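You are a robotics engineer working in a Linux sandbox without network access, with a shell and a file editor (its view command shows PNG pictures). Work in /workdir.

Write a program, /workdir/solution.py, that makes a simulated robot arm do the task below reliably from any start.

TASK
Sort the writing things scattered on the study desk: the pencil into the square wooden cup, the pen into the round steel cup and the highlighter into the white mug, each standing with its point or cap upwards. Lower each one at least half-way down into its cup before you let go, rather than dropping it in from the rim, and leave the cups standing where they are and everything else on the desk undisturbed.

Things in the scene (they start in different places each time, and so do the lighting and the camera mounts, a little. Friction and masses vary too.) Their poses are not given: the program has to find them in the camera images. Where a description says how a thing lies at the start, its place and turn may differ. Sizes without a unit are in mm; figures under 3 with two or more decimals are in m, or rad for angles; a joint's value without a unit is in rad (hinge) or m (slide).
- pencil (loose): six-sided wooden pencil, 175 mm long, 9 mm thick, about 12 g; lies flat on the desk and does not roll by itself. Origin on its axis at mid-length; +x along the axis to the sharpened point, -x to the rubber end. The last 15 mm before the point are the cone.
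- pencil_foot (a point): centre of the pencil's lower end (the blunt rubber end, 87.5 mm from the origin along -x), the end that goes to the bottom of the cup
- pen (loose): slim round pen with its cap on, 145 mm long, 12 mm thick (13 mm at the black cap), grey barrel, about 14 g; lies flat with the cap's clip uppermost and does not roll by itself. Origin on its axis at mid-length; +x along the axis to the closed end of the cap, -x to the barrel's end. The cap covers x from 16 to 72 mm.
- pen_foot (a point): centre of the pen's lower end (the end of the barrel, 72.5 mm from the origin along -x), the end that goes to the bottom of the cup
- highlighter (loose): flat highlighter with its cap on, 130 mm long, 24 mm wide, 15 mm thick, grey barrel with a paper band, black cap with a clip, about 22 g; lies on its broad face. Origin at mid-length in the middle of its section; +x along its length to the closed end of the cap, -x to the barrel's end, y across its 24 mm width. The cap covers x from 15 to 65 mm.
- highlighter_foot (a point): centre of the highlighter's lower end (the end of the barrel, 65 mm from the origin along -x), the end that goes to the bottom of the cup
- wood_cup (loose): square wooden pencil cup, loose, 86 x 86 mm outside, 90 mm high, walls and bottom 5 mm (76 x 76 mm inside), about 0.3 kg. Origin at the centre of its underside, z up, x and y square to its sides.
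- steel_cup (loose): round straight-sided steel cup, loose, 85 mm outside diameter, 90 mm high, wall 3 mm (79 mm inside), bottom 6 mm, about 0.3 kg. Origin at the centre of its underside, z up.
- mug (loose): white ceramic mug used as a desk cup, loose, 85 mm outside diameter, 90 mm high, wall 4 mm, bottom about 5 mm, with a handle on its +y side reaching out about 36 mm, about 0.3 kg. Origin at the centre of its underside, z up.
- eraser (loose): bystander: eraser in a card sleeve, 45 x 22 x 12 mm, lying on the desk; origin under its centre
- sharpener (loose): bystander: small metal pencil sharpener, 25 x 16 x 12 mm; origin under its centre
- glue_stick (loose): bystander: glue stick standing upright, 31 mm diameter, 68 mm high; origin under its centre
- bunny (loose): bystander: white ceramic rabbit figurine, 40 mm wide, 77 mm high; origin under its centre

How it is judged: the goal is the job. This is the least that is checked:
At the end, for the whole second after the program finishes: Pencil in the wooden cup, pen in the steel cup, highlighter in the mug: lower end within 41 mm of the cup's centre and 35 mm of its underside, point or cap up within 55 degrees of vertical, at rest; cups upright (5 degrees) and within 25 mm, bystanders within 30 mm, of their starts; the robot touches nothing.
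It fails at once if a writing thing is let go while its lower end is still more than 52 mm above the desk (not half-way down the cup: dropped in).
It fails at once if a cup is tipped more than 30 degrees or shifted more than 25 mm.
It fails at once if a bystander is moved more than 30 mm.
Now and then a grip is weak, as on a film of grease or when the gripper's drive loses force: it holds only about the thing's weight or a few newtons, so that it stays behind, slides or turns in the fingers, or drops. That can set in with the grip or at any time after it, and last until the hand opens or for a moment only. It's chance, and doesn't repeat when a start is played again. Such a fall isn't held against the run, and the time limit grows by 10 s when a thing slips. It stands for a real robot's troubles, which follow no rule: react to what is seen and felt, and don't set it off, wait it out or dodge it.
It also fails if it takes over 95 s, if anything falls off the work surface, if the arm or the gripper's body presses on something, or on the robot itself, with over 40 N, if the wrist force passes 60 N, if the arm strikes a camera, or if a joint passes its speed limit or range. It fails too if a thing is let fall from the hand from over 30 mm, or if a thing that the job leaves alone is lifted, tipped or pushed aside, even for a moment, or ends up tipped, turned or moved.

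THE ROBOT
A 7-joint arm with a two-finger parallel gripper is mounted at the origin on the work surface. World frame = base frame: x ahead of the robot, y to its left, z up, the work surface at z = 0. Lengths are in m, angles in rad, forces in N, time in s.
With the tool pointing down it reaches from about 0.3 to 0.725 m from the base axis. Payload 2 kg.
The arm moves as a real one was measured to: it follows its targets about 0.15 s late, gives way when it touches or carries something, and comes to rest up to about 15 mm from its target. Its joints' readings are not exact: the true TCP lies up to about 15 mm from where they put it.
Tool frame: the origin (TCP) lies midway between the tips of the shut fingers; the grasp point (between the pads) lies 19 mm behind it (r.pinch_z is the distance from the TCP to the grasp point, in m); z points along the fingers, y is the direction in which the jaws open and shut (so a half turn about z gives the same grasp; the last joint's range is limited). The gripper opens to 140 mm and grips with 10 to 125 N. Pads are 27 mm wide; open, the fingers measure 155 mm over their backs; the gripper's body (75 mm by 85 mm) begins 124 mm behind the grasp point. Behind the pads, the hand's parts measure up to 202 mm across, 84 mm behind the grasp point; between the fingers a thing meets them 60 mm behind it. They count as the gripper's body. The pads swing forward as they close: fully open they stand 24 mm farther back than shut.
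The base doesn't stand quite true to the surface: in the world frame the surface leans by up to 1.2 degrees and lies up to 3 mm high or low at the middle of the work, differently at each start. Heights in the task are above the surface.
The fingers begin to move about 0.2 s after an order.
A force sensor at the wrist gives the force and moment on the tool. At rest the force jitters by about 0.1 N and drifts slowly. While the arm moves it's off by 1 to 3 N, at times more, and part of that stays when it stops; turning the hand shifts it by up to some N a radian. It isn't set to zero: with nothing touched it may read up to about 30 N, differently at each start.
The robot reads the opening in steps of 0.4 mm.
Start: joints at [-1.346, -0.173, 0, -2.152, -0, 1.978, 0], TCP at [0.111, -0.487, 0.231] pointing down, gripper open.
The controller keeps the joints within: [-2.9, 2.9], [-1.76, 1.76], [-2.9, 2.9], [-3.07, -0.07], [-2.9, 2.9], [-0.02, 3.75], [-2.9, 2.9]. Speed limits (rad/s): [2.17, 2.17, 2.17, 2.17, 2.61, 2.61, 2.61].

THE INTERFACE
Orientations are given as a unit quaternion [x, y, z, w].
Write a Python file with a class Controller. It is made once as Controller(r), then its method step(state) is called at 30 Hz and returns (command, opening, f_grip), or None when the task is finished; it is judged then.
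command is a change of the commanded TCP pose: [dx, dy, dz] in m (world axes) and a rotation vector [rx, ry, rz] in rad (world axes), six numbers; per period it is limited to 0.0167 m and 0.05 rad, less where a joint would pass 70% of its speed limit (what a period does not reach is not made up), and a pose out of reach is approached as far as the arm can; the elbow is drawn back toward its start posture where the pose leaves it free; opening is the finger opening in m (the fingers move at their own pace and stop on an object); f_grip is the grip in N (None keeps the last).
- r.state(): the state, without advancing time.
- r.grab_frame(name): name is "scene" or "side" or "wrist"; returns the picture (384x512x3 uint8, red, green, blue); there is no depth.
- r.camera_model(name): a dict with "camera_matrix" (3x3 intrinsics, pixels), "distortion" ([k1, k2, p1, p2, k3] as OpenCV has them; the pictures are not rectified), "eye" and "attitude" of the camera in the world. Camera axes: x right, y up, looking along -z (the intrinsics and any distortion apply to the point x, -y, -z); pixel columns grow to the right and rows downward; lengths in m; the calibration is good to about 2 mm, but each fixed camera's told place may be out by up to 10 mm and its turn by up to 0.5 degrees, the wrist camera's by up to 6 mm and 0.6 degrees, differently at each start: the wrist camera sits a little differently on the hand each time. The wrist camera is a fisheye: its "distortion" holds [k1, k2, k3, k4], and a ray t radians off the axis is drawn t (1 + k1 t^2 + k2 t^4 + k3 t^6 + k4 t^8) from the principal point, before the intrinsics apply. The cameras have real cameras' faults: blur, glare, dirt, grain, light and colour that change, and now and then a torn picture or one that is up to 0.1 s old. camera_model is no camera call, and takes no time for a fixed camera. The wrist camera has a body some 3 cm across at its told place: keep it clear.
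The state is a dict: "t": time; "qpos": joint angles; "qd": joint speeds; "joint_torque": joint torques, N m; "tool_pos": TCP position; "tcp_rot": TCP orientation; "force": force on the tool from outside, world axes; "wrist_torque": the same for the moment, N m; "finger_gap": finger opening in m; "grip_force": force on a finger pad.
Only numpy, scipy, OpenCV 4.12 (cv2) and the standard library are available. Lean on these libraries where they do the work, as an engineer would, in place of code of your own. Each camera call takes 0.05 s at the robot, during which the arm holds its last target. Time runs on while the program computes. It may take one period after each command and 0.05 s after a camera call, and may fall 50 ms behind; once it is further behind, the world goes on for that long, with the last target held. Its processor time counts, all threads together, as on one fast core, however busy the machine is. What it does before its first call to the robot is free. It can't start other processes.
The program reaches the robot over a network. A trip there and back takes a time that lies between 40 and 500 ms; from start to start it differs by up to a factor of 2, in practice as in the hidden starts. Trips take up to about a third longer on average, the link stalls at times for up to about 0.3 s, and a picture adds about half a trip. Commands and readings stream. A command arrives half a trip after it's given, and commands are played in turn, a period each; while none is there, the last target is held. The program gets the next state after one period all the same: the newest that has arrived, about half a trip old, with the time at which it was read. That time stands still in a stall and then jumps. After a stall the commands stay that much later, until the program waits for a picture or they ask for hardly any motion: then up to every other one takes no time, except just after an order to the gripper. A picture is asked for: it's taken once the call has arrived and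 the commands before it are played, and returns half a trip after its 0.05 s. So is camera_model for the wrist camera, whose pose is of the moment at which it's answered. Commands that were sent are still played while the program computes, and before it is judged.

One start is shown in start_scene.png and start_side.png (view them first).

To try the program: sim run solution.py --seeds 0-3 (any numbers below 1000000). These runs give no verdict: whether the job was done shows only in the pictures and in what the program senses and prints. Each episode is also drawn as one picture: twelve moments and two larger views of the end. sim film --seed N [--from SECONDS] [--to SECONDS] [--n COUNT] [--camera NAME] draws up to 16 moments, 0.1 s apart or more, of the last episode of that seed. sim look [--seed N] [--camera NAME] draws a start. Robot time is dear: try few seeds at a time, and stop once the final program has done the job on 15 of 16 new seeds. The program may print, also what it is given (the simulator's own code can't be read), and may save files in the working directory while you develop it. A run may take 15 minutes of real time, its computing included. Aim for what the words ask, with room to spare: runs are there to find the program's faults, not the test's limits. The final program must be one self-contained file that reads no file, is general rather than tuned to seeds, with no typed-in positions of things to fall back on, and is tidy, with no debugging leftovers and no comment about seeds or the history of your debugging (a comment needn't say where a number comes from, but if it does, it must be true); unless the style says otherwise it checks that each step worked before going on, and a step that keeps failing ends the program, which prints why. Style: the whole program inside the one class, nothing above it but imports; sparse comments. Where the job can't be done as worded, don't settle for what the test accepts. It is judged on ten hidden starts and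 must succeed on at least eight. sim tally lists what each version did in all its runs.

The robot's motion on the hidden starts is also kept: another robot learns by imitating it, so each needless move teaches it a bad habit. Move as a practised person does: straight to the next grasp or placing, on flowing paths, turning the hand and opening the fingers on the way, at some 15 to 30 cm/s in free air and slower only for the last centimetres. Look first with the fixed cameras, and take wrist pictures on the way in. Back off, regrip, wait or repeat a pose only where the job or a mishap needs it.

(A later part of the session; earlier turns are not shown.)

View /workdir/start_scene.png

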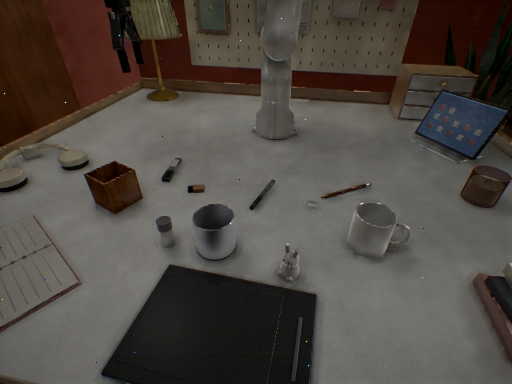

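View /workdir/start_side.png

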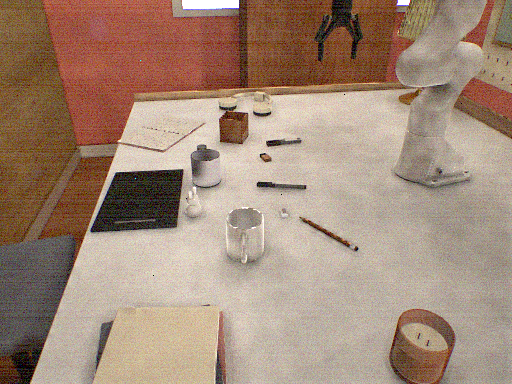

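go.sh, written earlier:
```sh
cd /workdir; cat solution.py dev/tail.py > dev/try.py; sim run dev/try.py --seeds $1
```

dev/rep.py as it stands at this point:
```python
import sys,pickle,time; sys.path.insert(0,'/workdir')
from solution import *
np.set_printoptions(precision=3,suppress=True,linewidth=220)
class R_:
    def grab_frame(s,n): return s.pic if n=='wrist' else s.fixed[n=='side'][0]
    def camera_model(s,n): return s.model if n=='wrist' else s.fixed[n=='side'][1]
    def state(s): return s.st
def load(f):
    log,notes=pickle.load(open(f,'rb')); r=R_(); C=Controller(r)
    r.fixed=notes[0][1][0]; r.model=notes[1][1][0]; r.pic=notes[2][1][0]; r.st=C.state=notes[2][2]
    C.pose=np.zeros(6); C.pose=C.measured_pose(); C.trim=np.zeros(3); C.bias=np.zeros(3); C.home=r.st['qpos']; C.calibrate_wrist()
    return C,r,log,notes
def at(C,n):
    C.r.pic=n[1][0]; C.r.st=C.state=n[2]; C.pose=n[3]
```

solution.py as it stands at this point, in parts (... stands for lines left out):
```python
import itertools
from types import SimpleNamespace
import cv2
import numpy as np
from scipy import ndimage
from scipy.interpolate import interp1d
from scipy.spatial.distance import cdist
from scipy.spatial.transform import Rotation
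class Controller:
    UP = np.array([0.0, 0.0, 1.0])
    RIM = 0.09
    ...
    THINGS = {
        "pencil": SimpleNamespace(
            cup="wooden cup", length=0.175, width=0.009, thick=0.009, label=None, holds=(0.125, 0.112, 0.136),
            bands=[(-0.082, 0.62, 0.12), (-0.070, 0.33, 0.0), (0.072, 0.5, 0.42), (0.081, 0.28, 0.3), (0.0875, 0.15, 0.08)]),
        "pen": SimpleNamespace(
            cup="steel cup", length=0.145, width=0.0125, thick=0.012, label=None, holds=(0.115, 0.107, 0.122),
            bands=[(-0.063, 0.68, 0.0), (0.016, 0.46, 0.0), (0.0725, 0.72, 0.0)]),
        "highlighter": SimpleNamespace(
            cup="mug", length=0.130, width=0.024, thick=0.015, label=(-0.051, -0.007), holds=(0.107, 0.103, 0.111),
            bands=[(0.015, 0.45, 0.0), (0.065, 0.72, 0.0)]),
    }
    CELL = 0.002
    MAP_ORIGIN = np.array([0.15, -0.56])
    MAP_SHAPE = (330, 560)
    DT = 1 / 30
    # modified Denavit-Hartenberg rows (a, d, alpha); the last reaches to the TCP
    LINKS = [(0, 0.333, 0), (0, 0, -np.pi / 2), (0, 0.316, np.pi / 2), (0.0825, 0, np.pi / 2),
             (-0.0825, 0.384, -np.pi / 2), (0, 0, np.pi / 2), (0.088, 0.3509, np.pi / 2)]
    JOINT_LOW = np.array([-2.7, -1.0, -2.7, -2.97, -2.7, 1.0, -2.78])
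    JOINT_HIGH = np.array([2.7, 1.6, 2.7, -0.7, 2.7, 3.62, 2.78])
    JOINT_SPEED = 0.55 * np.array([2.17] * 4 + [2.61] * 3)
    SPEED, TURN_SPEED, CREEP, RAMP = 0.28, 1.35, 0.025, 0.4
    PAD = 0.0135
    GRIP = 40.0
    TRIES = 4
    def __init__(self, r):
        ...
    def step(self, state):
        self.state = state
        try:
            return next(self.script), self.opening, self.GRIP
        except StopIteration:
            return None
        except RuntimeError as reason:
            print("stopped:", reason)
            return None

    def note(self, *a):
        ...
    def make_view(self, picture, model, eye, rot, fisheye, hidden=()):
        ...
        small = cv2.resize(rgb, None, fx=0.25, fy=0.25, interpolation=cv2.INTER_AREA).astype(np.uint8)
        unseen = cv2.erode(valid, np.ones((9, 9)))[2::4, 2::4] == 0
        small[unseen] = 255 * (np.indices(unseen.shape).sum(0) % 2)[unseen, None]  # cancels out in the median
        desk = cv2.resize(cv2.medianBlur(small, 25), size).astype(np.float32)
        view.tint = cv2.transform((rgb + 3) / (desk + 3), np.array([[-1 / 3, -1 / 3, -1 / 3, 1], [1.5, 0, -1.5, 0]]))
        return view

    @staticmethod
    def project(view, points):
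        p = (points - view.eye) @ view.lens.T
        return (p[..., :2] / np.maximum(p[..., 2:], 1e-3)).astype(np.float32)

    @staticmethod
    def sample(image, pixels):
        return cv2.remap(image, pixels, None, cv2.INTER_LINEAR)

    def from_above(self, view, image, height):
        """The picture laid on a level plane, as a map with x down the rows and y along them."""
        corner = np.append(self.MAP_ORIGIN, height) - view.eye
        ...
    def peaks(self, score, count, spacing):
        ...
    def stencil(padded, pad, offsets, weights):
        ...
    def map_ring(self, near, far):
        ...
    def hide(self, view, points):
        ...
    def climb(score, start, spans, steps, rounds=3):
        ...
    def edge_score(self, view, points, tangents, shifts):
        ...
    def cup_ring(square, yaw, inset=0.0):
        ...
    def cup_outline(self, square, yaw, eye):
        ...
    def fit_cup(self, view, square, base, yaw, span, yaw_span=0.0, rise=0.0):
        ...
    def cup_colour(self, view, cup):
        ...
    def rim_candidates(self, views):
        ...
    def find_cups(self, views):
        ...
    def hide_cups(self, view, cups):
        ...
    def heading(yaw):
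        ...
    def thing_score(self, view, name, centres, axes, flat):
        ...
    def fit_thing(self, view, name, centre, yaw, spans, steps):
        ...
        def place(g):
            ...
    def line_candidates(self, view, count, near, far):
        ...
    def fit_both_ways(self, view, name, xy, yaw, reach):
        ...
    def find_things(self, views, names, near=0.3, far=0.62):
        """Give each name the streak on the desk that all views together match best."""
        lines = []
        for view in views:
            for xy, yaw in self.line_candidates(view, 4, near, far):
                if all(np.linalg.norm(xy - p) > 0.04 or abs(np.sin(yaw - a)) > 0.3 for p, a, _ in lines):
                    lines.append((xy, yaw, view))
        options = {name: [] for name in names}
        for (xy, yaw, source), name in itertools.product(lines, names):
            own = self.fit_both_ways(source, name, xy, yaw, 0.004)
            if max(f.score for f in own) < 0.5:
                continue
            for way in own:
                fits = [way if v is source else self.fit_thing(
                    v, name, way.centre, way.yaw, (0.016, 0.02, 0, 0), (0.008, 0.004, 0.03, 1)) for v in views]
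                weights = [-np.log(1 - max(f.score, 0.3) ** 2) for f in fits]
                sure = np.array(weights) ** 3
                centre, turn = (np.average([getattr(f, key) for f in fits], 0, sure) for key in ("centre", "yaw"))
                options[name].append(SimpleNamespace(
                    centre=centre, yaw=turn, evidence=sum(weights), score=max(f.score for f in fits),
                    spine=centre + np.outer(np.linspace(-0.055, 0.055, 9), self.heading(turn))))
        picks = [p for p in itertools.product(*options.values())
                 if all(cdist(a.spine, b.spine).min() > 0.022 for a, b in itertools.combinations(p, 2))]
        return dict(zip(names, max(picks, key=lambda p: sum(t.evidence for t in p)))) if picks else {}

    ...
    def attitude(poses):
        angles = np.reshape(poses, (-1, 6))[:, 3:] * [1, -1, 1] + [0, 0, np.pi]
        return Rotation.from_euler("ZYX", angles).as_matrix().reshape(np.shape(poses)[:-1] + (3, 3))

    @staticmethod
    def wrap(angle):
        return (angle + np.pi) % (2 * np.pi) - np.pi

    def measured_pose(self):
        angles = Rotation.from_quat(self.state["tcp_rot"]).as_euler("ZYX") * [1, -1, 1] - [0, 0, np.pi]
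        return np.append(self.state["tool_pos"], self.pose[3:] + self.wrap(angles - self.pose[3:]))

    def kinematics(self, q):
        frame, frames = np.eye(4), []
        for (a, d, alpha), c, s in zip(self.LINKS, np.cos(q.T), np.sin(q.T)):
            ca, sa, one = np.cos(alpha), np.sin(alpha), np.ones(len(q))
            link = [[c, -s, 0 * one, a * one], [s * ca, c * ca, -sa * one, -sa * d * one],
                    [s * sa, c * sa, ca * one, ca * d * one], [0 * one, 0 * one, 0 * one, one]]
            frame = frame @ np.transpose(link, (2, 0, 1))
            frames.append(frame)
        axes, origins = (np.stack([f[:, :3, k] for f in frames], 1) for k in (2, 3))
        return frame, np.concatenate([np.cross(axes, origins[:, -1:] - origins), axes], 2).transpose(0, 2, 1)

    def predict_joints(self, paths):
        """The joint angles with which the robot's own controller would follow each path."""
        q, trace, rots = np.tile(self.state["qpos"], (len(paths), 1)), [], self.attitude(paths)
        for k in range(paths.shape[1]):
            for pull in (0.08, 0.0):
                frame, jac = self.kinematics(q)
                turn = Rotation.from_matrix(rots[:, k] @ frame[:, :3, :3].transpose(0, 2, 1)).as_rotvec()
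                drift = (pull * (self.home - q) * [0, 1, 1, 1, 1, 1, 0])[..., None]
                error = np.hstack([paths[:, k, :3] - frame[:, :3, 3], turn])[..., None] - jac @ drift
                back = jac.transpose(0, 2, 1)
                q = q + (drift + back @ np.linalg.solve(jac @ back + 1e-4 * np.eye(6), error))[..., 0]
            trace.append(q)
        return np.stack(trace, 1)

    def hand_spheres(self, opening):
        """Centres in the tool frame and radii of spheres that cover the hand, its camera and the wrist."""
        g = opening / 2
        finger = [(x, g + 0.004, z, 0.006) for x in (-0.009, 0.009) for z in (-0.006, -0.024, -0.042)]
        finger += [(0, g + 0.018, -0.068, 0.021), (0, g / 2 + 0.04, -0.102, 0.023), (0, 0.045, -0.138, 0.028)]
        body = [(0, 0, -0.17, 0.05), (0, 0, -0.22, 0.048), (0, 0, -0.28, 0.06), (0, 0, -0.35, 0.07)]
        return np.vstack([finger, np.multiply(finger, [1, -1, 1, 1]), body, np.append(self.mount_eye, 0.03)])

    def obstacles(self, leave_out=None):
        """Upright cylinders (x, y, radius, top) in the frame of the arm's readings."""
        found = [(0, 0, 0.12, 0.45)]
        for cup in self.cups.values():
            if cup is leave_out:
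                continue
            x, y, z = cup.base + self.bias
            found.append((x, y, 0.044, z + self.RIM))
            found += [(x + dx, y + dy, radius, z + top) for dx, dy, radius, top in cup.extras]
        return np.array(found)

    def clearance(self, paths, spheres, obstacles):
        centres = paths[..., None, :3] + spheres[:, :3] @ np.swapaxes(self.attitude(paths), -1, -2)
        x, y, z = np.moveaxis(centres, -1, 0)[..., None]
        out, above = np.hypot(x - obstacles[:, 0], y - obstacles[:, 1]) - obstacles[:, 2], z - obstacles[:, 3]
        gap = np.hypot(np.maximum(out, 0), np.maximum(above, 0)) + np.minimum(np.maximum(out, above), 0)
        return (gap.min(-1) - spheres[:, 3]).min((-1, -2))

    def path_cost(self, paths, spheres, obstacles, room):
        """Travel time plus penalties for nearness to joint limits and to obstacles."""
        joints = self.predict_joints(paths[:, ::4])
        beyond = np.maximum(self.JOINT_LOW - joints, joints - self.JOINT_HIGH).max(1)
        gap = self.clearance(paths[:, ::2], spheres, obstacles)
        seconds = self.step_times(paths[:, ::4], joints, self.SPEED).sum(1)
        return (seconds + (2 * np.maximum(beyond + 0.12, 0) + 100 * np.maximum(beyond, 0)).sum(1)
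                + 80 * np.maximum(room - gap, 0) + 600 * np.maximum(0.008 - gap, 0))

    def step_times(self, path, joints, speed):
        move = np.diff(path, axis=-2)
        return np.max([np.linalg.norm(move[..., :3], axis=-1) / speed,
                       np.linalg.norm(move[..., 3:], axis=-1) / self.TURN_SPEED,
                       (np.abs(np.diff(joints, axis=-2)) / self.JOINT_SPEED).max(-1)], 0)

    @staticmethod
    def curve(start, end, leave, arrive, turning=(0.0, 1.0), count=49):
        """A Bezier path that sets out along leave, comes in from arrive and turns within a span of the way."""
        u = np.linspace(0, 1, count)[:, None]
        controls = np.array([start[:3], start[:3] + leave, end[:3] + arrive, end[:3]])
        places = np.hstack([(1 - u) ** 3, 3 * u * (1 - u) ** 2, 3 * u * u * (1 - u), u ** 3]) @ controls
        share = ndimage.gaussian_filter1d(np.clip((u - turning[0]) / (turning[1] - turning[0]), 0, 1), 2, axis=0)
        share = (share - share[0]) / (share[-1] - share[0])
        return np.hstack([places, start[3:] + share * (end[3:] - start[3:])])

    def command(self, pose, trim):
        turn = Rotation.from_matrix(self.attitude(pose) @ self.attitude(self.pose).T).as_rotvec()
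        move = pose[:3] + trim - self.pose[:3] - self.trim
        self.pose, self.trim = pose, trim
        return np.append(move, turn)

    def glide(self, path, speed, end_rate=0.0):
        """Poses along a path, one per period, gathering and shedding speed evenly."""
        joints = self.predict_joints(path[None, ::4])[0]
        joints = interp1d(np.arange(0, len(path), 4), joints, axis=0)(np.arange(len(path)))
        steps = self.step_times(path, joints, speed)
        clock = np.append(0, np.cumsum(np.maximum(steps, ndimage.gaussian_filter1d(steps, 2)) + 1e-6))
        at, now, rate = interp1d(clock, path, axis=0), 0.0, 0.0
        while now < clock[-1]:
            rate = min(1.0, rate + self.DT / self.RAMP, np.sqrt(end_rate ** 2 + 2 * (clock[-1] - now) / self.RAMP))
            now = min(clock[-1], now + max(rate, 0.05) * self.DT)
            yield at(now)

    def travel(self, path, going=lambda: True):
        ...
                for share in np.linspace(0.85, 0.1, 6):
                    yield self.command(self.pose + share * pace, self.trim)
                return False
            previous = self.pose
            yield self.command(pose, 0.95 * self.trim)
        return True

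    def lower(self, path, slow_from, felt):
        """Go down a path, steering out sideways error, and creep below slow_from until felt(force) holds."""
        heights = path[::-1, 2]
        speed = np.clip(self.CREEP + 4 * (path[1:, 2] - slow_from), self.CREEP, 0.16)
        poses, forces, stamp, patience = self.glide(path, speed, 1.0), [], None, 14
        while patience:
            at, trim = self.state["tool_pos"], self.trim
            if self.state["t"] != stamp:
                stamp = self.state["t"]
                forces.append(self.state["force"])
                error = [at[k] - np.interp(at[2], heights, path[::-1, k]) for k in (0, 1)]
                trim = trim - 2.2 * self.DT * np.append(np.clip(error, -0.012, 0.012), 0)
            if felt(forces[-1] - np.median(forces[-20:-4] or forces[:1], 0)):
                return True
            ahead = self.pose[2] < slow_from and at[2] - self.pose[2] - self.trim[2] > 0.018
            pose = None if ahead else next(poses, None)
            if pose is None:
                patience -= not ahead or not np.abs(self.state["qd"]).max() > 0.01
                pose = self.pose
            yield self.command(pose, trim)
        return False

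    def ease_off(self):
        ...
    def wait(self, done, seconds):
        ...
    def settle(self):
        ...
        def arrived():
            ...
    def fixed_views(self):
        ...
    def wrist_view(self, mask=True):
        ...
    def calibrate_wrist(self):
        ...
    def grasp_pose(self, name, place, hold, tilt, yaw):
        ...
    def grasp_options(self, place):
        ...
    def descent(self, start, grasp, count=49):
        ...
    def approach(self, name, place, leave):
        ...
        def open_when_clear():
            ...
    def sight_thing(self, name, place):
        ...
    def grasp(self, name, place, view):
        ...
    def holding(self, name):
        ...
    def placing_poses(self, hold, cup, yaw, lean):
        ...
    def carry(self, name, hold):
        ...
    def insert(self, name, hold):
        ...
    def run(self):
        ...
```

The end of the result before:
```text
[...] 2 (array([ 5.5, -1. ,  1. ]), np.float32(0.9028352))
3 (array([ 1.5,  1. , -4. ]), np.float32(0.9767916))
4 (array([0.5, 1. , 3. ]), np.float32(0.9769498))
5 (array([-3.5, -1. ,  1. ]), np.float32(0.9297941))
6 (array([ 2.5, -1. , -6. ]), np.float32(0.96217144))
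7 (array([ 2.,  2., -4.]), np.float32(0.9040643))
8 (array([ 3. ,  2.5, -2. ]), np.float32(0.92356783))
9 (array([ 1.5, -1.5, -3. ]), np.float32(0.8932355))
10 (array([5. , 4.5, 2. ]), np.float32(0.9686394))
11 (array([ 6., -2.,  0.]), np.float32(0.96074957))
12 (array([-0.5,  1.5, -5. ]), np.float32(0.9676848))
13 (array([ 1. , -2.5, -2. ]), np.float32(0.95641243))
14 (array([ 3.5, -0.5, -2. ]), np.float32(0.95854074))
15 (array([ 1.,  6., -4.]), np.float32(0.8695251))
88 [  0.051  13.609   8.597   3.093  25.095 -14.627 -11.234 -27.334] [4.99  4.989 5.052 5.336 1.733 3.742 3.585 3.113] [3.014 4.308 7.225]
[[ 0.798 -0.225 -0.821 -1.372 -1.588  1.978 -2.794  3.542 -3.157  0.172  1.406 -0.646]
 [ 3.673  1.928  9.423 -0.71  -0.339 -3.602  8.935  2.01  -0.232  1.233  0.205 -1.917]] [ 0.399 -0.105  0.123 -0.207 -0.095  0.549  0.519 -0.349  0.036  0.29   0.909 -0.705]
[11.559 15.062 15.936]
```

```bash
cd /workdir; cat > dev/ns.py <<'E'
from rep import *
C=Controller(None); D=[]
for f in ('cal3','cal4'):
    log,_=pickle.load(open(f'/workdir/dev/data/{f}.pkl','rb')); t=np.array([l[0]['t'] for l in log]); q=np.array([l[0]['qpos'] for l in log]); qd=np.array([l[0]['qd'] for l in log])
    J=C.kinematics(q)[1]; n=np.linalg.svd(J)[2][:,-1]; n*=np.sign(n[:,2:3])
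    D.append((n*(q[0]-q),(n*qd).sum(1),n*qd,np.abs(qd).max(1)))
A,b,W,sp=(np.concatenate([d[k] for d in D]) for k in range(4)); m=sp>.15
x=np.linalg.lstsq(A[m],b[m],rcond=None)[0]; print(x,b[m].std(),(A@x-b)[m].std())
x=np.linalg.lstsq(np.c_[A,W[:,[0,1,3,4,5,6]]][m],b[m],rcond=None)[0]; print(x,(np.c_[A,W[:,[0,1,3,4,5,6]]]@x-b)[m].std())
E
cd dev; python3 ns.py
```

```text
[-0.006 -0.347  0.7    6.809  0.408 -1.3    0.016] 0.0752040849433672 0.04573018973812798
[-0.01  -0.542  0.651  8.813  0.261 -1.971  0.013  0.049  0.503 -1.252 -0.113  0.551  0.072] 0.043900514772123575
```

```bash
cd /workdir; python3 - <<'E'
s=open('solution.py').read()
s=s.replace('''    JOINT_LOW =''','''    # true angle minus reading, fitted to wrist pictures of the cups taken from many sides
    JOINT_OFFSET = np.array([0.0, 0.0136, 0.0086, 0.0031, 0.0251, -0.0146, -0.0112])
    ELBOW_PULL = np.array([0, 0, 0.7, 0, 0.35, 0, 0])
    JOINT_LOW =''')
s=s.replace("        self.state = state\n        try:","        self.sense(state)\n        try:")
a=s.index("    def measured_pose"); b=s.index("    def kinematics")
s=s[:a]+'''    def sense(self, state):
        """Keep a state, with the hand's true pose and speed and the readings' error there."""
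        self.state = state
        (read, true), (_, jac) = self.kinematics(state["qpos"] + np.outer([0, 1], self.JOINT_OFFSET))
        self.at, self.rot, self.velocity = true[:3, 3], true[:3, :3], jac @ state["qd"]
        self.misread = self.difference(read[:3, 3], read[:3, :3], self.at, self.rot)

    @staticmethod
    def difference(at, rot, to_at, to_rot):
        return np.append(to_at - at, Rotation.from_matrix(to_rot @ rot.T).as_rotvec())

    def measured_pose(self):
        angles = Rotation.from_matrix(self.rot).as_euler("ZYX") * [1, -1, 1] - [0, 0, np.pi]
        return np.append(self.at, self.pose[3:] + self.wrap(angles - self.pose[3:]))

'''+s[b:]
a=s.index("        q, trace, rots ="); b=s.index("    def hand_spheres")
s=s[:a]+'''        q, trace = np.tile(self.state["qpos"] + self.JOINT_OFFSET, (len(paths), 1)), []
        rots, times = self.attitude(paths), np.pad(1.3 * self.step_times(paths, self.SPEED), ((0, 0), (1, 0)))
        for k in range(paths.shape[1]):
            for seconds in (times[:, k, None], 0.0):
                frame, jac = self.kinematics(q)
                turn = Rotation.from_matrix(rots[:, k] @ frame[:, :3, :3].transpose(0, 2, 1)).as_rotvec()
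                drift = (seconds * self.ELBOW_PULL * -q)[..., None]
                error = np.hstack([paths[:, k, :3] - frame[:, :3, 3], turn])[..., None] - jac @ drift
                back = jac.transpose(0, 2, 1)
                q = q + (drift + back @ np.linalg.solve(jac @ back + 1e-4 * np.eye(6), error))[..., 0]
            trace.append(q)
        return np.stack(trace, 1)

'''+s[b:]
s=s.replace('''        """Upright cylinders (x, y, radius, top) in the frame of the arm's readings."""''','''        """The robot's base, the cups and what stands in them, as upright cylinders (x, y, radius, top)."""''')
s=s.replace("x, y, z = cup.base + self.bias","x, y, z = cup.base")
a=s.index("    def path_cost"); b=s.index("    @staticmethod\n    def curve")
s=s[:a]+'''    def path_cost(self, paths, spheres, obstacles, room):
        """Travel time plus penalties for nearness to joint limits, to a straight wrist and to obstacles."""
        joints = self.predict_joints(paths[:, ::4])
        beyond = np.maximum(self.JOINT_LOW - joints, joints - self.JOINT_HIGH)[:, 1:].max(1)
        gap = self.clearance(paths[:, ::2], spheres, obstacles)
        seconds = self.step_times(paths[:, ::4], self.SPEED, joints).sum(1)
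        return (seconds + (2 * np.maximum(beyond + 0.12, 0) + 100 * np.maximum(beyond, 0)).sum(1)
                + 2 * np.maximum(joints[:, -1, 5] - 2.65, 0)
                + 80 * np.maximum(room - gap, 0) + 600 * np.maximum(0.008 - gap, 0))

    def step_times(self, path, speed, joints=None):
        move = np.diff(path, axis=-2)
        times = np.maximum(np.linalg.norm(move[..., :3], axis=-1) / speed,
                           np.linalg.norm(move[..., 3:], axis=-1) / self.TURN_SPEED)
        if joints is None:
            return times
        return np.maximum(times, (np.abs(np.diff(joints, axis=-2)) / self.JOINT_SPEED).max(-1))

'''+s[b:]
s=s.replace("self.step_times(path, joints, speed)","self.step_times(path, speed, joints)")
a=s.index("    def command("); b=s.index("    def glide")
s=s[:a]+'''    def command(self, pose, trim):
        """The change of target that puts the true hand at pose, shifted by trim."""
        change = self.difference(self.pose[:3] + self.trim, self.attitude(self.pose), pose[:3] + trim, self.attitude(pose))
        change -= self.misread - self.allowed_for
        self.pose, self.trim, self.allowed_for = pose, trim, self.misread
        return change

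'''+s[b:]
s=s[:s.index("    def lower(")]+'''    def lower(self, path, point, slow_from, gate, felt):
        """Go down a path, steering a point of the tool onto its line, and creep below slow_from until felt(push).

        Around the height gate[0] the descent waits for the sideways error to be under gate[1].
        """
        line = interp1d(np.linspace(0, 1, len(path)), path[:, :3] + self.attitude(path) @ point, axis=0)
        line = line(np.linspace(0, 1, 300))
        speed = np.clip(self.CREEP + 4 * (path[1:, 2] - slow_from), self.CREEP, 0.17)
        poses, forces, stamp = self.glide(path, speed, 1.0), [], None
        drift, trim, aiming, overrun, blocked = self.trim, self.trim, 25, 8, 45
        while overrun and blocked:
            fresh, stamp = self.state["t"] != stamp, self.state["t"]
            here = self.at + self.rot @ point
            error = np.clip(here - line[np.linalg.norm(line - here, axis=1).argmin()], -0.012, 0.012) * [1, 1, 0]
            if fresh:
                forces.append(self.state["force"][2])
                drift = drift - 2.4 * self.DT * error
                trim = trim + 0.3 * (drift - 0.35 * error - trim)
            if felt(min(forces[-2:]) - np.median(forces[-40:])):
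                return True
            pose = self.pose
            if pose[2] < slow_from and self.at[2] - pose[2] > 0.018:
                blocked -= 1
            elif aiming and abs(pose[2] - gate[0]) < 0.004 and np.linalg.norm(error) > gate[1]:
                aiming -= 1
            else:
                pose = next(poses, pose)
                overrun -= pose is self.pose
            yield self.command(pose, trim)
        return False

    def ease_off(self):
        """Take back what was commanded beyond a contact."""
        pose = self.pose.copy()
        pose[2] = self.at[2] - 0.001
        yield self.command(pose, self.trim * [1, 1, 0])

    def wait(self, done, seconds):
        for _ in range(round(seconds / self.DT)):
            if done():
                return True
            yield np.zeros(6)
        return done()

    def settle(self):
        """Let the arm catch up with its target, so that a picture and its pose agree."""
        def near():
            error = np.abs(self.measured_pose() - self.pose)
            return error[:3].max() < 0.025 and error[3:].max() < 0.1

        def calm():
            return np.linalg.norm(self.velocity[:3]) < 0.06 and np.linalg.norm(self.velocity[3:]) < 0.25

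        yield from self.wait(lambda: near() and calm(), 1.2)
        if not near():
            self.pose, self.trim = self.measured_pose(), np.zeros(3)

    # ---- looking ----

    def fixed_views(self):
        shots = [(self.r.grab_frame(name), self.r.camera_model(name)) for name in ("scene", "side")]
        self.sense(self.r.state())
        self.note("fixed", shots)
        return [self.make_view(picture, model, np.array(model["eye"]),
                               Rotation.from_quat(model["attitude"]).as_matrix(), False) for picture, model in shots]

    def wrist_view(self, mask=True):
        picture = self.r.grab_frame("wrist")
        self.sense(self.r.state())
        self.note("wrist", picture)
        g = self.state["finger_gap"] / 2
        pad = list(itertools.product((-0.015, 0.015), (g - 0.001, g + 0.009), (0.0, -0.07)))
        links = [(x, y, z) for x in (-0.02, 0.02) for y, z in ((g, -0.062), (g + 0.03, -0.062), (0, -0.15), (0.075, -0.15))]
        hidden = [self.at + np.multiply(part, [1, side, 1]) @ self.rot.T for part in (pad, links) for side in (1, -1)]
        return self.make_view(picture, self.wrist_model, self.at + self.rot @ self.mount_eye,
                              self.rot @ self.mount_rot, True, hidden if mask else ())

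    def calibrate_wrist(self):
        """Read the wrist camera's mount, and correct it by where the open fingertips show."""
        self.wrist_model = self.r.camera_model("wrist")
        told = Rotation.from_quat(self.state["tcp_rot"]).inv()
        self.mount_eye = told.apply(self.wrist_model["eye"] - self.state["tool_pos"])
        self.mount_rot = (told * Rotation.from_quat(self.wrist_model["attitude"])).as_matrix()
        self.note("model", self.wrist_model)
        view = self.wrist_view(mask=False)
        corners = np.array([(-self.PAD, 0.0775, -0.056), (-self.PAD, 0.0775, -0.024), (-self.PAD, 0.07, -0.024),
                            (self.PAD, 0.07, -0.024), (self.PAD, 0.07, -0.056)])
        edges = [np.linspace(a, b, n + 2)[1:-1] for a, b, n in zip(corners, corners[1:], (8, 4, 10, 8))]
        outline = np.array([np.vstack(edges), np.vstack([np.gradient(e, axis=0) * 300 for e in edges])])
        points, tangents = np.hstack([outline, outline * [1, -1, 1]]) @ self.rot.T
        shift, score = self.climb(lambda g: self.edge_score(view, points + self.at, tangents, g @ self.rot.T),
                                  np.zeros(3), (0.009, 0.009, 0), (0.001, 0.001, 1), 1)
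        self.note("mount", shift * 1000, score)
        if score > 0.6:
            self.mount_eye -= shift

    def desk_height(self, place):
        """The desk's height at a place, from the places touched so far and how little the desk may lean."""
        rows = np.vstack([np.diag([1 / 0.003, 1 / 0.012, 1 / 0.012])] + [[1, x - 0.5, y] for x, y, _ in self.touches])
        rows[3:] /= 0.002
        plane = np.linalg.lstsq(rows, [0, 0, 0] + [z / 0.002 for _, _, z in self.touches], rcond=None)[0]
        return plane @ [1, place[0] - 0.5, place[1]]

    def update_cups(self, view):
        """Refine the place of each cup that the wrist camera shows well."""
        for label, cup in self.cups.items():
            cup.base[2] = self.desk_height(cup.base)
            rim = self.cup_ring(cup.square, cup.yaw)[0] + cup.base + self.RIM * self.UP
            distance = np.linalg.norm(cup.base - view.eye)
            if cup.filled or distance > 0.5 or self.sample(view.valid, self.project(view, rim[None])).mean() < 0.7:
                continue
            seen = self.fit_cup(view, cup.square, cup.base, cup.yaw, 0.021)
            seen = self.fit_cup(view, cup.square, seen.base, cup.yaw, 0.003, 0.06)
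            self.note("cup", label, (seen.base - cup.base) * 1000, seen.score, seen.yaw - cup.yaw)
            if seen.score > 0.45:
                share = 0.5 if cup.seen_near else 0.8
                cup.base += share * (seen.base - cup.base)
                cup.yaw += share * (seen.yaw - cup.yaw)
                cup.seen_near = True

    # ---- picking ----

    def grasp_pose(self, name, place, hold, tilt, yaw, aside=0.0):
        """The pose at which the tilted pads' lower corners rest on the desk, hold from the foot."""
        thing = self.THINGS[name]
        point = place.centre + (hold - thing.length / 2) * self.heading(place.yaw) + aside * self.heading(place.yaw + np.pi / 2)
        point[2] += self.PAD * np.sin(tilt) - thing.thick / 2
        return np.append(point, [yaw, -tilt, 0.0])

    def grasp_options(self, place):
        """Tilts and yaws to grasp with, the camera on the foot's side, and how much each is disliked."""
        bearing = np.arctan2(place.centre[1], place.centre[0])
        turn = self.wrap(place.yaw - bearing)
        turns = [(turn, 0.0)]
        if abs(turn) > 2.6:
            turns += [(t - np.sign(t) * skew, skew) for t in (turn, turn - np.sign(turn) * 2 * np.pi)
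                      for skew in (0.07, 0.14, 0.21, 0.3)]
        return [(tilt, bearing + t, 4 * (0.42 - tilt) + 14 * skew)
                for tilt in (0.42, 0.3, 0.17, 0.04) for t, skew in turns if abs(t) < np.pi]

    def descent(self, start, grasp, count=49):
        end = grasp - 0.022 * np.eye(6)[2]
        return self.curve(start, end, (grasp - start)[:3] * [0.7, 0.7, 0.25], 0.65 * (start - end)[2] * self.UP,
                          (0.0, 0.5), count)

    def departure(self):
        """The way to set out: back from a thing just stood up, or up from the desk."""
        if self.just_filled:
            return -0.13 * self.attitude(self.pose)[:, 2]
        return max(0.0, 0.16 - self.pose[2]) * self.UP

    def approach(self, name, place):
        """Travel to a pose from which the wrist camera sees the whole thing and the grasp lies straight ahead."""
        thing, paths, dislike = self.THINGS[name], [], []
        opening = thing.width + 0.034
        for (tilt, yaw, cost), back, rise in itertools.product(self.grasp_options(place), (0.05, 0.0), (0.0, 0.08)):
            grasp = self.grasp_pose(name, place, thing.holds[0], tilt, yaw)
            hover = grasp + np.append(back * self.heading(yaw) + 0.11 * self.UP, np.zeros(3))
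            way = self.curve(self.pose, hover, self.departure() + rise * self.UP,
                             (0.04 + rise) * self.UP + 0.3 * back * self.heading(yaw), (0.12, 0.9))
            paths.append(np.vstack([way, self.descent(hover, grasp, 17)[1:]]))
            dislike.append(cost + 0.5 * (back == 0))
        paths, spheres = np.array(paths), self.hand_spheres(opening)
        costs = self.path_cost(paths, spheres, self.obstacles(self.just_filled), 0.025) + dislike
        if self.just_filled:
            costs += 150 * np.maximum(0.018 - self.clearance(paths[:, 14::2], spheres, self.obstacles()), 0)
        path = paths[np.argmin(costs), :49]
        self.note("approach", name, path[-1], costs.min())

        def open_when_clear():
            if np.linalg.norm(self.at - path[0, :3]) > 0.06:
                self.opening = opening
            return True

        yield from self.travel(path, open_when_clear)
        self.opening, self.just_filled = opening, None
        yield from self.settle()

    @staticmethod
    def evidence(score):
        return -np.log(1 - max(score, 0.3) ** 2)

    def sight_thing(self, view, name, place):
        """Measure a lying thing in a wrist picture, starting from where it is thought to be."""
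        centre = np.append(place.centre[:2], self.desk_height(place.centre) + self.THINGS[name].thick / 2)
        rough = max((self.fit_thing(view, name, centre, place.yaw + flip, (0.032, 0.028, 0.14, 0), (0.008, 0.004, 0.07, 1))
                     for flip in (0, np.pi)), key=lambda f: f.score)
        yaw = place.yaw + self.wrap(2 * (rough.yaw - place.yaw)) / 2
        ahead, behind = (self.fit_thing(view, name, rough.centre, yaw + flip, (0.012, 0.002, 0.02, 0.008),
                                        (0.003, 0.002, 0.02, 0.004)) for flip in (0, np.pi))
        margin = place.margin + 4 * (self.evidence(ahead.score) - self.evidence(behind.score))
        self.note("sight", name, (ahead.centre - centre) * 1000, ahead.yaw - place.yaw, ahead.score, behind.score, place.margin)
        best = ahead if margin > 0 else behind
        best.margin = abs(margin)
        best.centre += (view.eye - best.centre) * 0.5 * (centre[2] - best.centre[2]) / (view.eye[2] - best.centre[2])
        return best if best.score > 0.6 else None

    def finger_room(self, view, name, place, hold):
        """How far each finger may open beside a grasp without coming down on a neighbour."""
        thing = self.THINGS[name]
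        along = hold - thing.length / 2 + np.arange(-0.018, 0.026, 0.001)
        out = thing.width / 2 + np.arange(0.012, 0.034, 0.001)
        room = []
        for side in (1, -1):
            points = (place.centre + along[:, None] * self.heading(place.yaw)
                      + side * out[:, None, None] * self.heading(place.yaw + np.pi / 2))
            strength = np.linalg.norm(self.sample(view.edges, self.project(view, points)), axis=2)
            taken = out[(strength > 0.7).sum(1) > 3]
            room.append(np.clip(taken.min(initial=1.0) - 0.012, thing.width / 2 + 0.007, thing.width / 2 + 0.017))
        return room

    def grasp(self, name, place, view):
        """Lower the fingertips to the desk on both sides of the thing and close them; returns the hold or None."""
        thing = self.THINGS[name]
        rooms = {hold: self.finger_room(view, name, place, hold) for hold in thing.holds}
        options = [(hold, tilt, yaw, cost + 0.3 * (hold != thing.holds[0]) + 3 * abs(tilt + self.pose[4]) - 80 * sum(rooms[hold]))
                   for tilt, yaw, cost in self.grasp_options(place) if abs(yaw - self.pose[3]) < 1 for hold in thing.holds]
        grasps = np.array([self.grasp_pose(name, place, hold, tilt, yaw, -np.diff(rooms[hold])[0] / 2)
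                           for hold, tilt, yaw, _ in options])
        paths = np.array([self.descent(self.pose, grasp, 17) for grasp in grasps])
        costs = self.path_cost(paths, self.hand_spheres(self.opening), self.obstacles(), 0.015) + [o[3] for o in options]
        grasp, room = grasps[np.argmin(costs)], rooms[options[np.argmin(costs)][0]]
        self.note("grasp", options[np.argmin(costs)][:3], room, costs.min() + 80 * sum(room))
        self.opening = sum(room)
        gate = (grasp[2] + thing.thick + 0.002, max(0.003, min(room) - thing.width / 2 - 0.008))
        touched = yield from self.lower(self.descent(self.pose, grasp), np.zeros(3), grasp[2] + 0.004, gate,
                                        lambda push: push > 5 or self.state["grip_force"] > 0.5)
        self.note("touch", touched, (self.measured_pose() - grasp) * 1000)
        if self.at[2] > grasp[2] + 0.013:
            return None
        self.opening = 0.0
        yield from self.ease_off()
        yield from self.wait(lambda: self.state["finger_gap"] < thing.width + 0.003, 1.5)
        yield from self.wait(lambda: self.state["grip_force"] > 0.6 * self.GRIP, 0.3)
        closed = self.measured_pose()
        self.note("closed", self.state["finger_gap"] * 1000, self.state["grip_force"], (closed - grasp) * 1000)
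        if not self.holding(name) or self.state["finger_gap"] > thing.width + 0.003:
            return None
        desk = closed[2] - self.PAD * abs(np.sin(closed[4]))
        self.touches.append((*closed[:2], desk))
        reach = (self.at - place.centre) @ self.heading(place.yaw) + thing.length / 2
        axis = np.array([np.cos(closed[4]), 0.0, np.sin(closed[4])])
        pivot = (desk + thing.thick / 2 - closed[2]) * np.array([axis[2], 0.0, -axis[0]])
        return SimpleNamespace(foot=pivot - reach * axis, axis=axis)

    def holding(self, name):
        return self.state["finger_gap"] > self.THINGS[name].thick - 0.0065

    # ---- placing ----

    def placing_poses(self, hold, cup, yaw, lean):
        """Poses with the foot short of the cup, over it and on its bottom; the top leans away from the hand."""
        pitch = np.pi / 2 + np.arctan2(hold.axis[2], hold.axis[0]) - lean
        ahead = self.heading(yaw)
        centre = cup.base - self.attitude(np.array([0, 0, 0, yaw, pitch, 0])) @ hold.foot
        entry, rest = (-0.002, 0.002) if cup.square else (-0.008, -0.014)
        places = [centre + forward * ahead + height * self.UP for forward, height in ((-0.05, 0.135), (entry, 0.125), (rest, 0.007))]
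        return [np.append(place, [yaw, pitch, 0]) for place in places]

    def insertion(self, start, over, low, count=49):
        end = low - 0.012 * np.eye(6)[2]
        return self.curve(start, end, (over - start)[:3] * [1.15, 1.15, 0.3], (over - end)[:3] * 0.95, (0.0, 0.4), count)

    def carry(self, name, hold):
        """Lift the thing and stand it up on the way to its cup; returns False if it is lost."""
        thing = self.THINGS[name]
        cup = self.cups[thing.cup]
        bearing = np.arctan2(cup.base[1], cup.base[0])
        # along a flat rim a pencil rolls away, so in the square cup it is leant into a corner
        yaws = cup.yaw + np.arange(-3.5, 3) * np.pi / 2 if cup.square else bearing + np.arange(-5, 6) * 0.26
        paths, dislike = [], []
        for yaw, lean, rise in itertools.product(yaws[np.abs(yaws - bearing) < 1.6], (0.25, 0.32), (0.13, 0.2, 0.3)):
            short, over, low = self.placing_poses(hold, cup, yaw, lean)
            way = self.curve(self.pose, short, max(0.0, rise - self.pose[2]) * self.UP,
                             (rise - 0.13) / 2 * self.UP - 0.03 * self.heading(yaw), (0.14, 0.92))
            paths.append(np.vstack([way, self.insertion(short, over, low, 13)[1:]]))
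            dislike.append(4 * (lean - 0.25) + 0.3 * abs(yaw - bearing))
        paths = np.array(paths)
        load = np.column_stack([hold.foot + np.outer(np.linspace(0, thing.length, 6), hold.axis), np.full(6, thing.width / 2)])
        costs = self.path_cost(paths, self.hand_spheres(thing.width), self.obstacles(cup), 0.03) + dislike
        costs += 150 * np.maximum(0.02 - self.clearance(paths[:, 6:49:2], load, self.obstacles()), 0)
        path = paths[np.argmin(costs), :49]
        self.note("carry", path[-1], np.argmin(costs) % 6, costs.min())
        if not (yield from self.travel(path, lambda: self.holding(name))):
            return False
        yield from self.settle()
        return self.holding(name)

    def insert(self, name, hold):
        """Lower the foot to the cup's bottom and let go; returns False if that fails."""
        thing = self.THINGS[name]
        cup = self.cups[thing.cup]
        view = self.wrist_view()
        self.note("hold", name, hold)
        self.update_cups(view)
        yaw = self.pose[3]
        lean = np.pi / 2 + np.arctan2(hold.axis[2], hold.axis[0]) - self.pose[4]
        _, over, low = self.placing_poses(hold, cup, yaw, lean)
        touched = yield from self.lower(
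            self.insertion(self.pose, over, low), hold.foot, low[2] + 0.004, (0.0, 1.0),
            lambda push: push > (2.2 if self.at[2] < low[2] + 0.016 else 4.5) or not self.holding(name))
        self.note("bottom", touched, (self.at + self.rot @ hold.foot - low[:3] - self.attitude(low) @ hold.foot) * 1000,
                  (self.measured_pose() - low)[3:] * 57, self.state["finger_gap"])
        self.opening = thing.width + 0.022
        yield from self.ease_off()
        yield from self.wait(lambda: self.state["finger_gap"] > thing.width + 0.008, 1.5)
        cup.extras.append((*(0.035 * self.heading(yaw)[:2]), 0.05, 0.95 * thing.length))
        cup.filled, self.just_filled = True, cup
        return True

    # ---- the job ----

    def run(self):
        self.pose, self.trim, self.allowed_for = np.zeros(6), np.zeros(3), self.misread
        self.pose, self.just_filled, self.touches = self.measured_pose(), None, []
        views = self.fixed_views()
        self.calibrate_wrist()
        self.cups = self.find_cups(views)
        for k, view in enumerate(views):
            self.hide_cups(view, [cup.fits[k] for cup in self.cups.values()])
        for label, cup in self.cups.items():
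            corners = self.heading(cup.yaw + np.pi / 4 + np.arange(4) * np.pi / 2) * 0.04
            cup.extras = [(x, y, 0.021, self.RIM) for x, y, _ in corners] if cup.square else []
            cup.filled = cup.seen_near = False
        self.cups["mug"].extras.append((0, 0, 0.07, 0.07))
        places = self.find_things(views, list(self.THINGS))
        while places:
            name = min(places, key=lambda n: np.linalg.norm(places[n].centre - self.pose[:3]))
            place = places.pop(name)
            yield from self.approach(name, place)
            view = self.wrist_view()
            self.update_cups(view)
            place = self.sight_thing(view, name, place)
            hold = yield from self.grasp(name, place, view)
            if hold is None or not (yield from self.carry(name, hold)):
                raise RuntimeError("lost")
            yield from self.insert(name, hold)
        leave = self.departure()
        end = self.pose + np.append(0.7 * leave, np.zeros(3))
        yield from self.travel(self.curve(self.pose, end, leave / 4, -leave / 4))
        yield from self.settle()
        self.fixed_views()
'''
s=s.replace("weights = [-np.log(1 - max(f.score, 0.3) ** 2) for f in fits]","weights = [self.evidence(f.score) for f in fits]")
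s=s.replace('''        picks = [p for''','''            one, other = options[name][-2:]
            one.margin, other.margin = one.evidence - other.evidence, other.evidence - one.evidence
        picks = [p for''')
open('solution.py','w').write(s)
r=open('dev/rep.py').read()
r=r.replace("r.st=C.state=notes[2][2]","r.st=notes[2][2]; C.sense(r.st); C.touches=[]").replace("C.r.st=C.state=n[2];","C.r.st=n[2]; C.sense(n[2]);")
open('dev/rep.py','w').write(r)
E
bash dev/go.sh 0-3
```

```text
seed 0: ran (20.07 s, 0.94 s of it while the program computed)
  peaks (forces smoothed over 0.04 s; joint_speed as a share of its limit): {'wrist_N': 18.31, 'joint_speed': 0.62}
  printed:
    0.8 mount [([ 5.5, -0.5, 0. ]), 0.94]
    0.8 approach ['pencil', ([ 0.33 , -0.306, 0.116, -2.347, -0.42 , 0.  ]), 1.598]
    3.2 cup ['steel cup', ([ 6., -6., 0.]), 0.764, 0.0]
    3.2 sight ['pencil', ([ 5.076, -7.075, 7.5 ]), 0.005, 0.76, 0.73, 0.59]
    3.2 grasp [[0.125, 0.42, -2.342], [0.022, 0.022], 0.517]
    5.6 touch [True, ([ 1.487, -0.299, -7.578, -16.552, -3.018, -64.598])]
    6.1 closed [6.624, 27.066, ([ 3.158, -2.928, -6.787, -13.385, -4.739, -54.601])]
    6.1 carry [([ 0.553, 0.048, 0.256, -0.544, 0.896, 0.  ]), np.int64(0), 2.926]
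    8.9 hold ['pencil', [([-0.113, -0.  , 0.052]), ([ 0.911, 0.  , -0.412])]]
    8.9 cup ['wooden cup', ([ 7.5 , -0.75, 0. ]), 0.727, 0.06]
    8.9 cup ['mug', ([9. , 0.75, 0. ]), 0.118, 0.0]
    11.2 bottom [True, ([7.044, 2.188, 1.613]), ([ 0.356, -1.622, 1.201]), 0.006]
    11.6 approach ['highlighter', ([ 0.363, -0.11 , 0.114, -2.719, -0.3 , 0.  ]), 4.278]
    14.9 cup ['steel cup', ([ 2.25, -3. , 0. ]), 0.765, 0.0]
    14.9 sight ['highlighter', ([21.656, 3.736, -4.5 ]), 0.019, 0.699, 0.183, 0.103]
    14.9 grasp [[0.107, 0.3, -2.7], [0.019, 0.029], 1.932]
    17.1 touch [True, ([ 0.371,  0.57 ,  0.3 , -44.932, 54.414, -23.571])]
    17.6 closed [21.712, 41.343, ([ 4.35 , -2.861,  2.059, -50.133, 36.672, -16.703])]
    17.6 carry [([ 0.601, 0.274, 0.235, -0.639, 1.057, 0.  ]), np.int64(2), 4.808]
    stopped: lost
    key 1209496
seed 1: ran (39.16 s, 0.84 s of it while the program computed)
  peaks (forces smoothed over 0.04 s; joint_speed as a share of its limit): {'wrist_N': 23.88, 'joint_speed': 0.7}
  printed:
    0.7 mount [([4., 5., 0.]), 0.972]
    0.7 approach ['pen', ([ 0.402, -0.312, 0.111, -0.463, -0.04 , 0.  ]), 6.315]
    3.1 sight ['pen', ([-0.62 , -1.089, 8.5 ]), 0.041, 0.747, 0.71, 0.826]
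    3.1 grasp [[0.107, 0.04, -0.421], [0.013, 0.013], 2.278]
    5.2 touch [True, ([ -0.532, -0.172, -5.656, -15.822,  8.056, 31.013])]
    5.6 closed [8.832, 40.237, ([ -0.53 , -2.179, -5.338, -15.077, 10.607, 25.833])]
    5.6 carry [([0.598, 0.027, 0.238, 1.112, 1.291, 0.  ]), np.int64(2), 4.277]
    9.8 hold ['pen', [([-0.108, 0.  , -0.002]), ([ 1.  , 0.  , -0.029])]]
    9.8 cup ['wooden cup', ([-12. , -13.5,  0. ]), 0.581, 0.0]
    9.8 cup ['steel cup', ([-8.25, -2.25, 0. ]), 0.461, 0.0]
    11.9 bottom [True, ([ 1.992, -1.405, -4.128]), ([-0.735, -2.579, 1.308]), 0.009]
    12.2 approach ['highlighter', ([ 0.498, 0.085, 0.111, 0.206, -0.04 , 0.  ]), 4.903]
    15.4 sight ['highlighter', ([3.262, 1.254, 2.5 ]), -0.02, 0.722, 0.214, 1.835]
    15.4 grasp [[0.107, 0.04, 0.186], [0.029, 0.019], 1.989]
    17.9 touch [True, ([ -0.319, -1.42 , -6.153, 49.031, -57.068,  6.623])]
    18.4 closed [21.712, 40.027, ([ 0.6 ,  2.431, -4.187, 45.643, -52.879,  4.708])]
    18.4 carry [([ 0.497, -0.332, 0.237, 0.738, 1.228, 0.  ]), np.int64(0), 4.153]
    21.6 hold ['highlighter', [([-0.108, 0.  , 0.004]), ([ 0.996, 0.  , -0.093])]]
    21.6 cup ['mug', ([ 0.75, -3.75, 0. ]), 0.562, 0.0]
    23.8 bottom [True, ([ 1.431, -0.309, 1.487]), ([-3.073, -0.554, 3.109]), 0.022]
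    24.2 approach ['pencil', ([ 0.336, 0.306, 0.116, 2.042, -0.42 , 0.  ]), 3.139]
    27.7 cup ['wooden cup', ([-0.75, 20.25, 0. ]), 0.842, 0.0]
    27.7 sight ['pencil', ([-10.704, 12.496, 10.5 ]), 0.0, 0.767, 0.736, 1.36]
    27.7 grasp [[0.125, 0.42, 2.042], [0.011, 0.022], 0.496]
    30.0 touch [True, ([ -0.611,  0.489,  2.48 , 19.629, -20.362, -15.029])]
    30.5 closed [5.52, 41.547, ([ -4.086, -0.38 ,  2.774, 29.152, -13.855,  2.124])]
    30.5 carry [([0.603, 0.251, 0.252, 0.544, 0.817, 0.  ]), np.int64(3), 4.066]
    33.0 hold ['pencil', [([-0.114, -0.  , 0.054]), ([ 0.907, 0.  , -0.42 ])]]
    33.0 cup ['wooden cup', ([3. , 4.5, 0. ]), 0.731, 0.0]
    35.7 bottom [True, ([ 5.121, 1.579, -5.233]), ([-0.062, -4.949, -1.556]), 0.006]
    key 1063380
seed 2: ran (37.63 s, 0.81 s of it while the program computed)
  peaks (forces smoothed over 0.04 s; joint_speed as a share of its limit): {'wrist_N': 37.62, 'joint_speed': 0.59}
  printed:
    0.8 mount [([ 5.5, -1. , 0. ]), 0.904]
    0.8 approach ['highlighter', ([ 0.401, -0.345, 0.116, -1.788, -0.42 , 0.  ]), 1.714]
    3.1 cup ['steel cup', ([-15. , -28.5,  0. ]), 0.617, 0.0]
    3.1 sight ['highlighter', ([-12.585, -23.502,  6.5 ]), -0.048, 0.835, 0.098, 1.015]
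    3.1 grasp [[0.107, 0.42, -1.835], [0.027, 0.029], 0.479]
    5.6 touch [True, ([ 0.547, -0.313, -13.637, -11.076, -7.201, -46.39 ])]
    6.2 closed [21.712, 40.17, ([ 6.714, -2.434, -11.67 , -6.926, -7.265, -29.939])]
    6.2 carry [([ 0.655, -0.005, 0.239, -0.81 , 0.894, 0.  ]), np.int64(0), 2.675]
    9.1 hold ['highlighter', [([-0.099, 0.  , 0.043]), ([ 0.91 , 0.  , -0.414])]]
    9.1 cup ['mug', ([-9. , -6.75, 0. ]), 0.447, 0.0]
    11.2 bottom [True, ([ 6.819, -1.592, 3.886]), ([ 0.849, -0.055, -0.934]), 0.022]
    11.7 approach ['pencil', ([ 0.425, -0.104, 0.116, -2.391, -0.42 , 0.  ]), 2.448]
    14.3 sight ['pencil', ([-11.651, -19.475,  7.5 ]), -0.015, 0.731, 0.691, 0.803]
    14.3 grasp [[0.125, 0.42, -2.406], [0.022, 0.022], 0.658]
    16.5 touch [True, ([ 1.445, -0.234, -7.556, -51.424, 39.657, -31.57 ])]
    16.9 closed [5.52, 42.452, ([ 4.373, -3.159, -6.292, -50.781, 31.449, -19.42 ])]
    16.9 carry [([ 0.506, 0.284, 0.256, -0.423, 0.932, 0.  ]), np.int64(0), 2.915]
    20.1 hold ['pencil', [([-0.114, -0.  , 0.047]), ([ 0.925, 0.  , -0.379])]]
    20.1 cup ['wooden cup', ([-6. , -5.25, 0. ]), 0.638, 0.0]
    22.3 bottom [True, ([3.721, 1.838, 0.093]), ([-1.503, -0.039, 3.469]), 0.006]
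    22.7 approach ['pen', ([ 0.28 , 0.22 , 0.112, -2.155, -0.17 , 0.  ]), 7.163]
    25.4 sight ['pen', ([-13.134, -13.815,  9.5 ]), -0.001, 0.821, 0.732, 0.763]
    25.4 grasp [[0.115, 0.17, -2.156], [0.023, 0.023], 5.399]
    27.5 touch [True, ([ 0.83 ,  1.786, -5.945, -38.265, 74.282, 47.284])]
    28.1 closed [8.464, 40.281, ([ -6.644,  8.731, -4.304, -45.138, 70.84 , 44.487])]
    28.1 carry [([ 0.566, -0.305, 0.237, -1.294, 1.222, 0.  ]), np.int64(0), 3.437]
    32.3 hold ['pen', [([-0.114, 0.  , 0.007]), ([ 0.995, 0.  , -0.099])]]
    32.3 cup ['steel cup', ([ 0.75, -12. ,  0. ]), 0.645, 0.0]
    34.3 bottom [True, ([ 5.077, -2.913, 0.438]), ([ 1.303, -1.366, -0.138]), 0.008]
    key 1293287
seed 3: ran (21.23 s, 0.53 s of it while the program computed)
  peaks (forces smoothed over 0.04 s; joint_speed as a share of its limit): {'wrist_N': 15.36, 'joint_speed': 0.68}
  printed:
    0.8 mount [([2., 1., 0.]), 0.944]
    0.8 approach ['highlighter', ([ 0.4 , -0.14 , 0.116, 1.309, -0.42 , 0.  ]), 2.549]
    4.0 cup ['wooden cup', ([-3.75, 2.25, 0. ]), 0.737, 0.06]
    4.0 sight ['highlighter', ([-10.194, -5.097,  1.5 ]), -0.005, 0.778, 0.047, 0.788]
    4.0 grasp [[0.107, 0.42, 1.304], [0.029, 0.029], 0.543]
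    6.5 touch [True, ([ -0.209,  0.537, -12.542, 21.024, 82.685, 16.066])]
    7.1 closed [21.712, 40.986, ([ 6.509, -1.814, -10.31 , 14.851, 79.408, -1.725])]
    7.1 carry [([ 0.569, -0.058, 0.238, 0.97 , 0.98 , 0.  ]), np.int64(0), 2.308]
    9.5 hold ['highlighter', [([-0.102, 0.  , 0.033]), ([ 0.943, 0.  , -0.334])]]
    9.5 cup ['mug', ([-0.75, 3.75, 0. ]), 0.556, 0.0]
    11.5 bottom [True, ([5.324, 0.771, 5.335]), ([-5.355, 4.374, 4.844]), 0.022]
    12.0 approach ['pencil', ([ 0.472, -0.042, 0.112, -1.466, -0.17 , 0.  ]), 8.378]
    16.2 sight ['pencil', ([-1.523, 1.809, 11.5 ]), 0.009, 0.924, 0.883, 0.561]
    16.2 grasp [[0.112, 0.04, -1.457], [0.022, 0.022], 6.624]
    18.5 touch [True, ([ 2.356, -0.206, -7.598, -12.556, 40.882, -67.431])]
    19.0 closed [5.888, 41.182, ([ 5.581, -2.726, -7.273, -10.208, 53.844, -58.78 ])]
    19.0 carry [([ 0.538, -0.306, 0.236, 1.015, 1.265, 0.  ]), np.int64(5), 67.566]
    stopped: lost
    key 1183841
seed 0 drawn, picture: /workdir/pics/film_25_0.png
seed 1 drawn, picture: /workdir/pics/film_25_1.png
seed 2 drawn, picture: /workdir/pics/film_25_2.png
seed 3 drawn, picture: /workdir/pics/film_25_3.png
4 run
```

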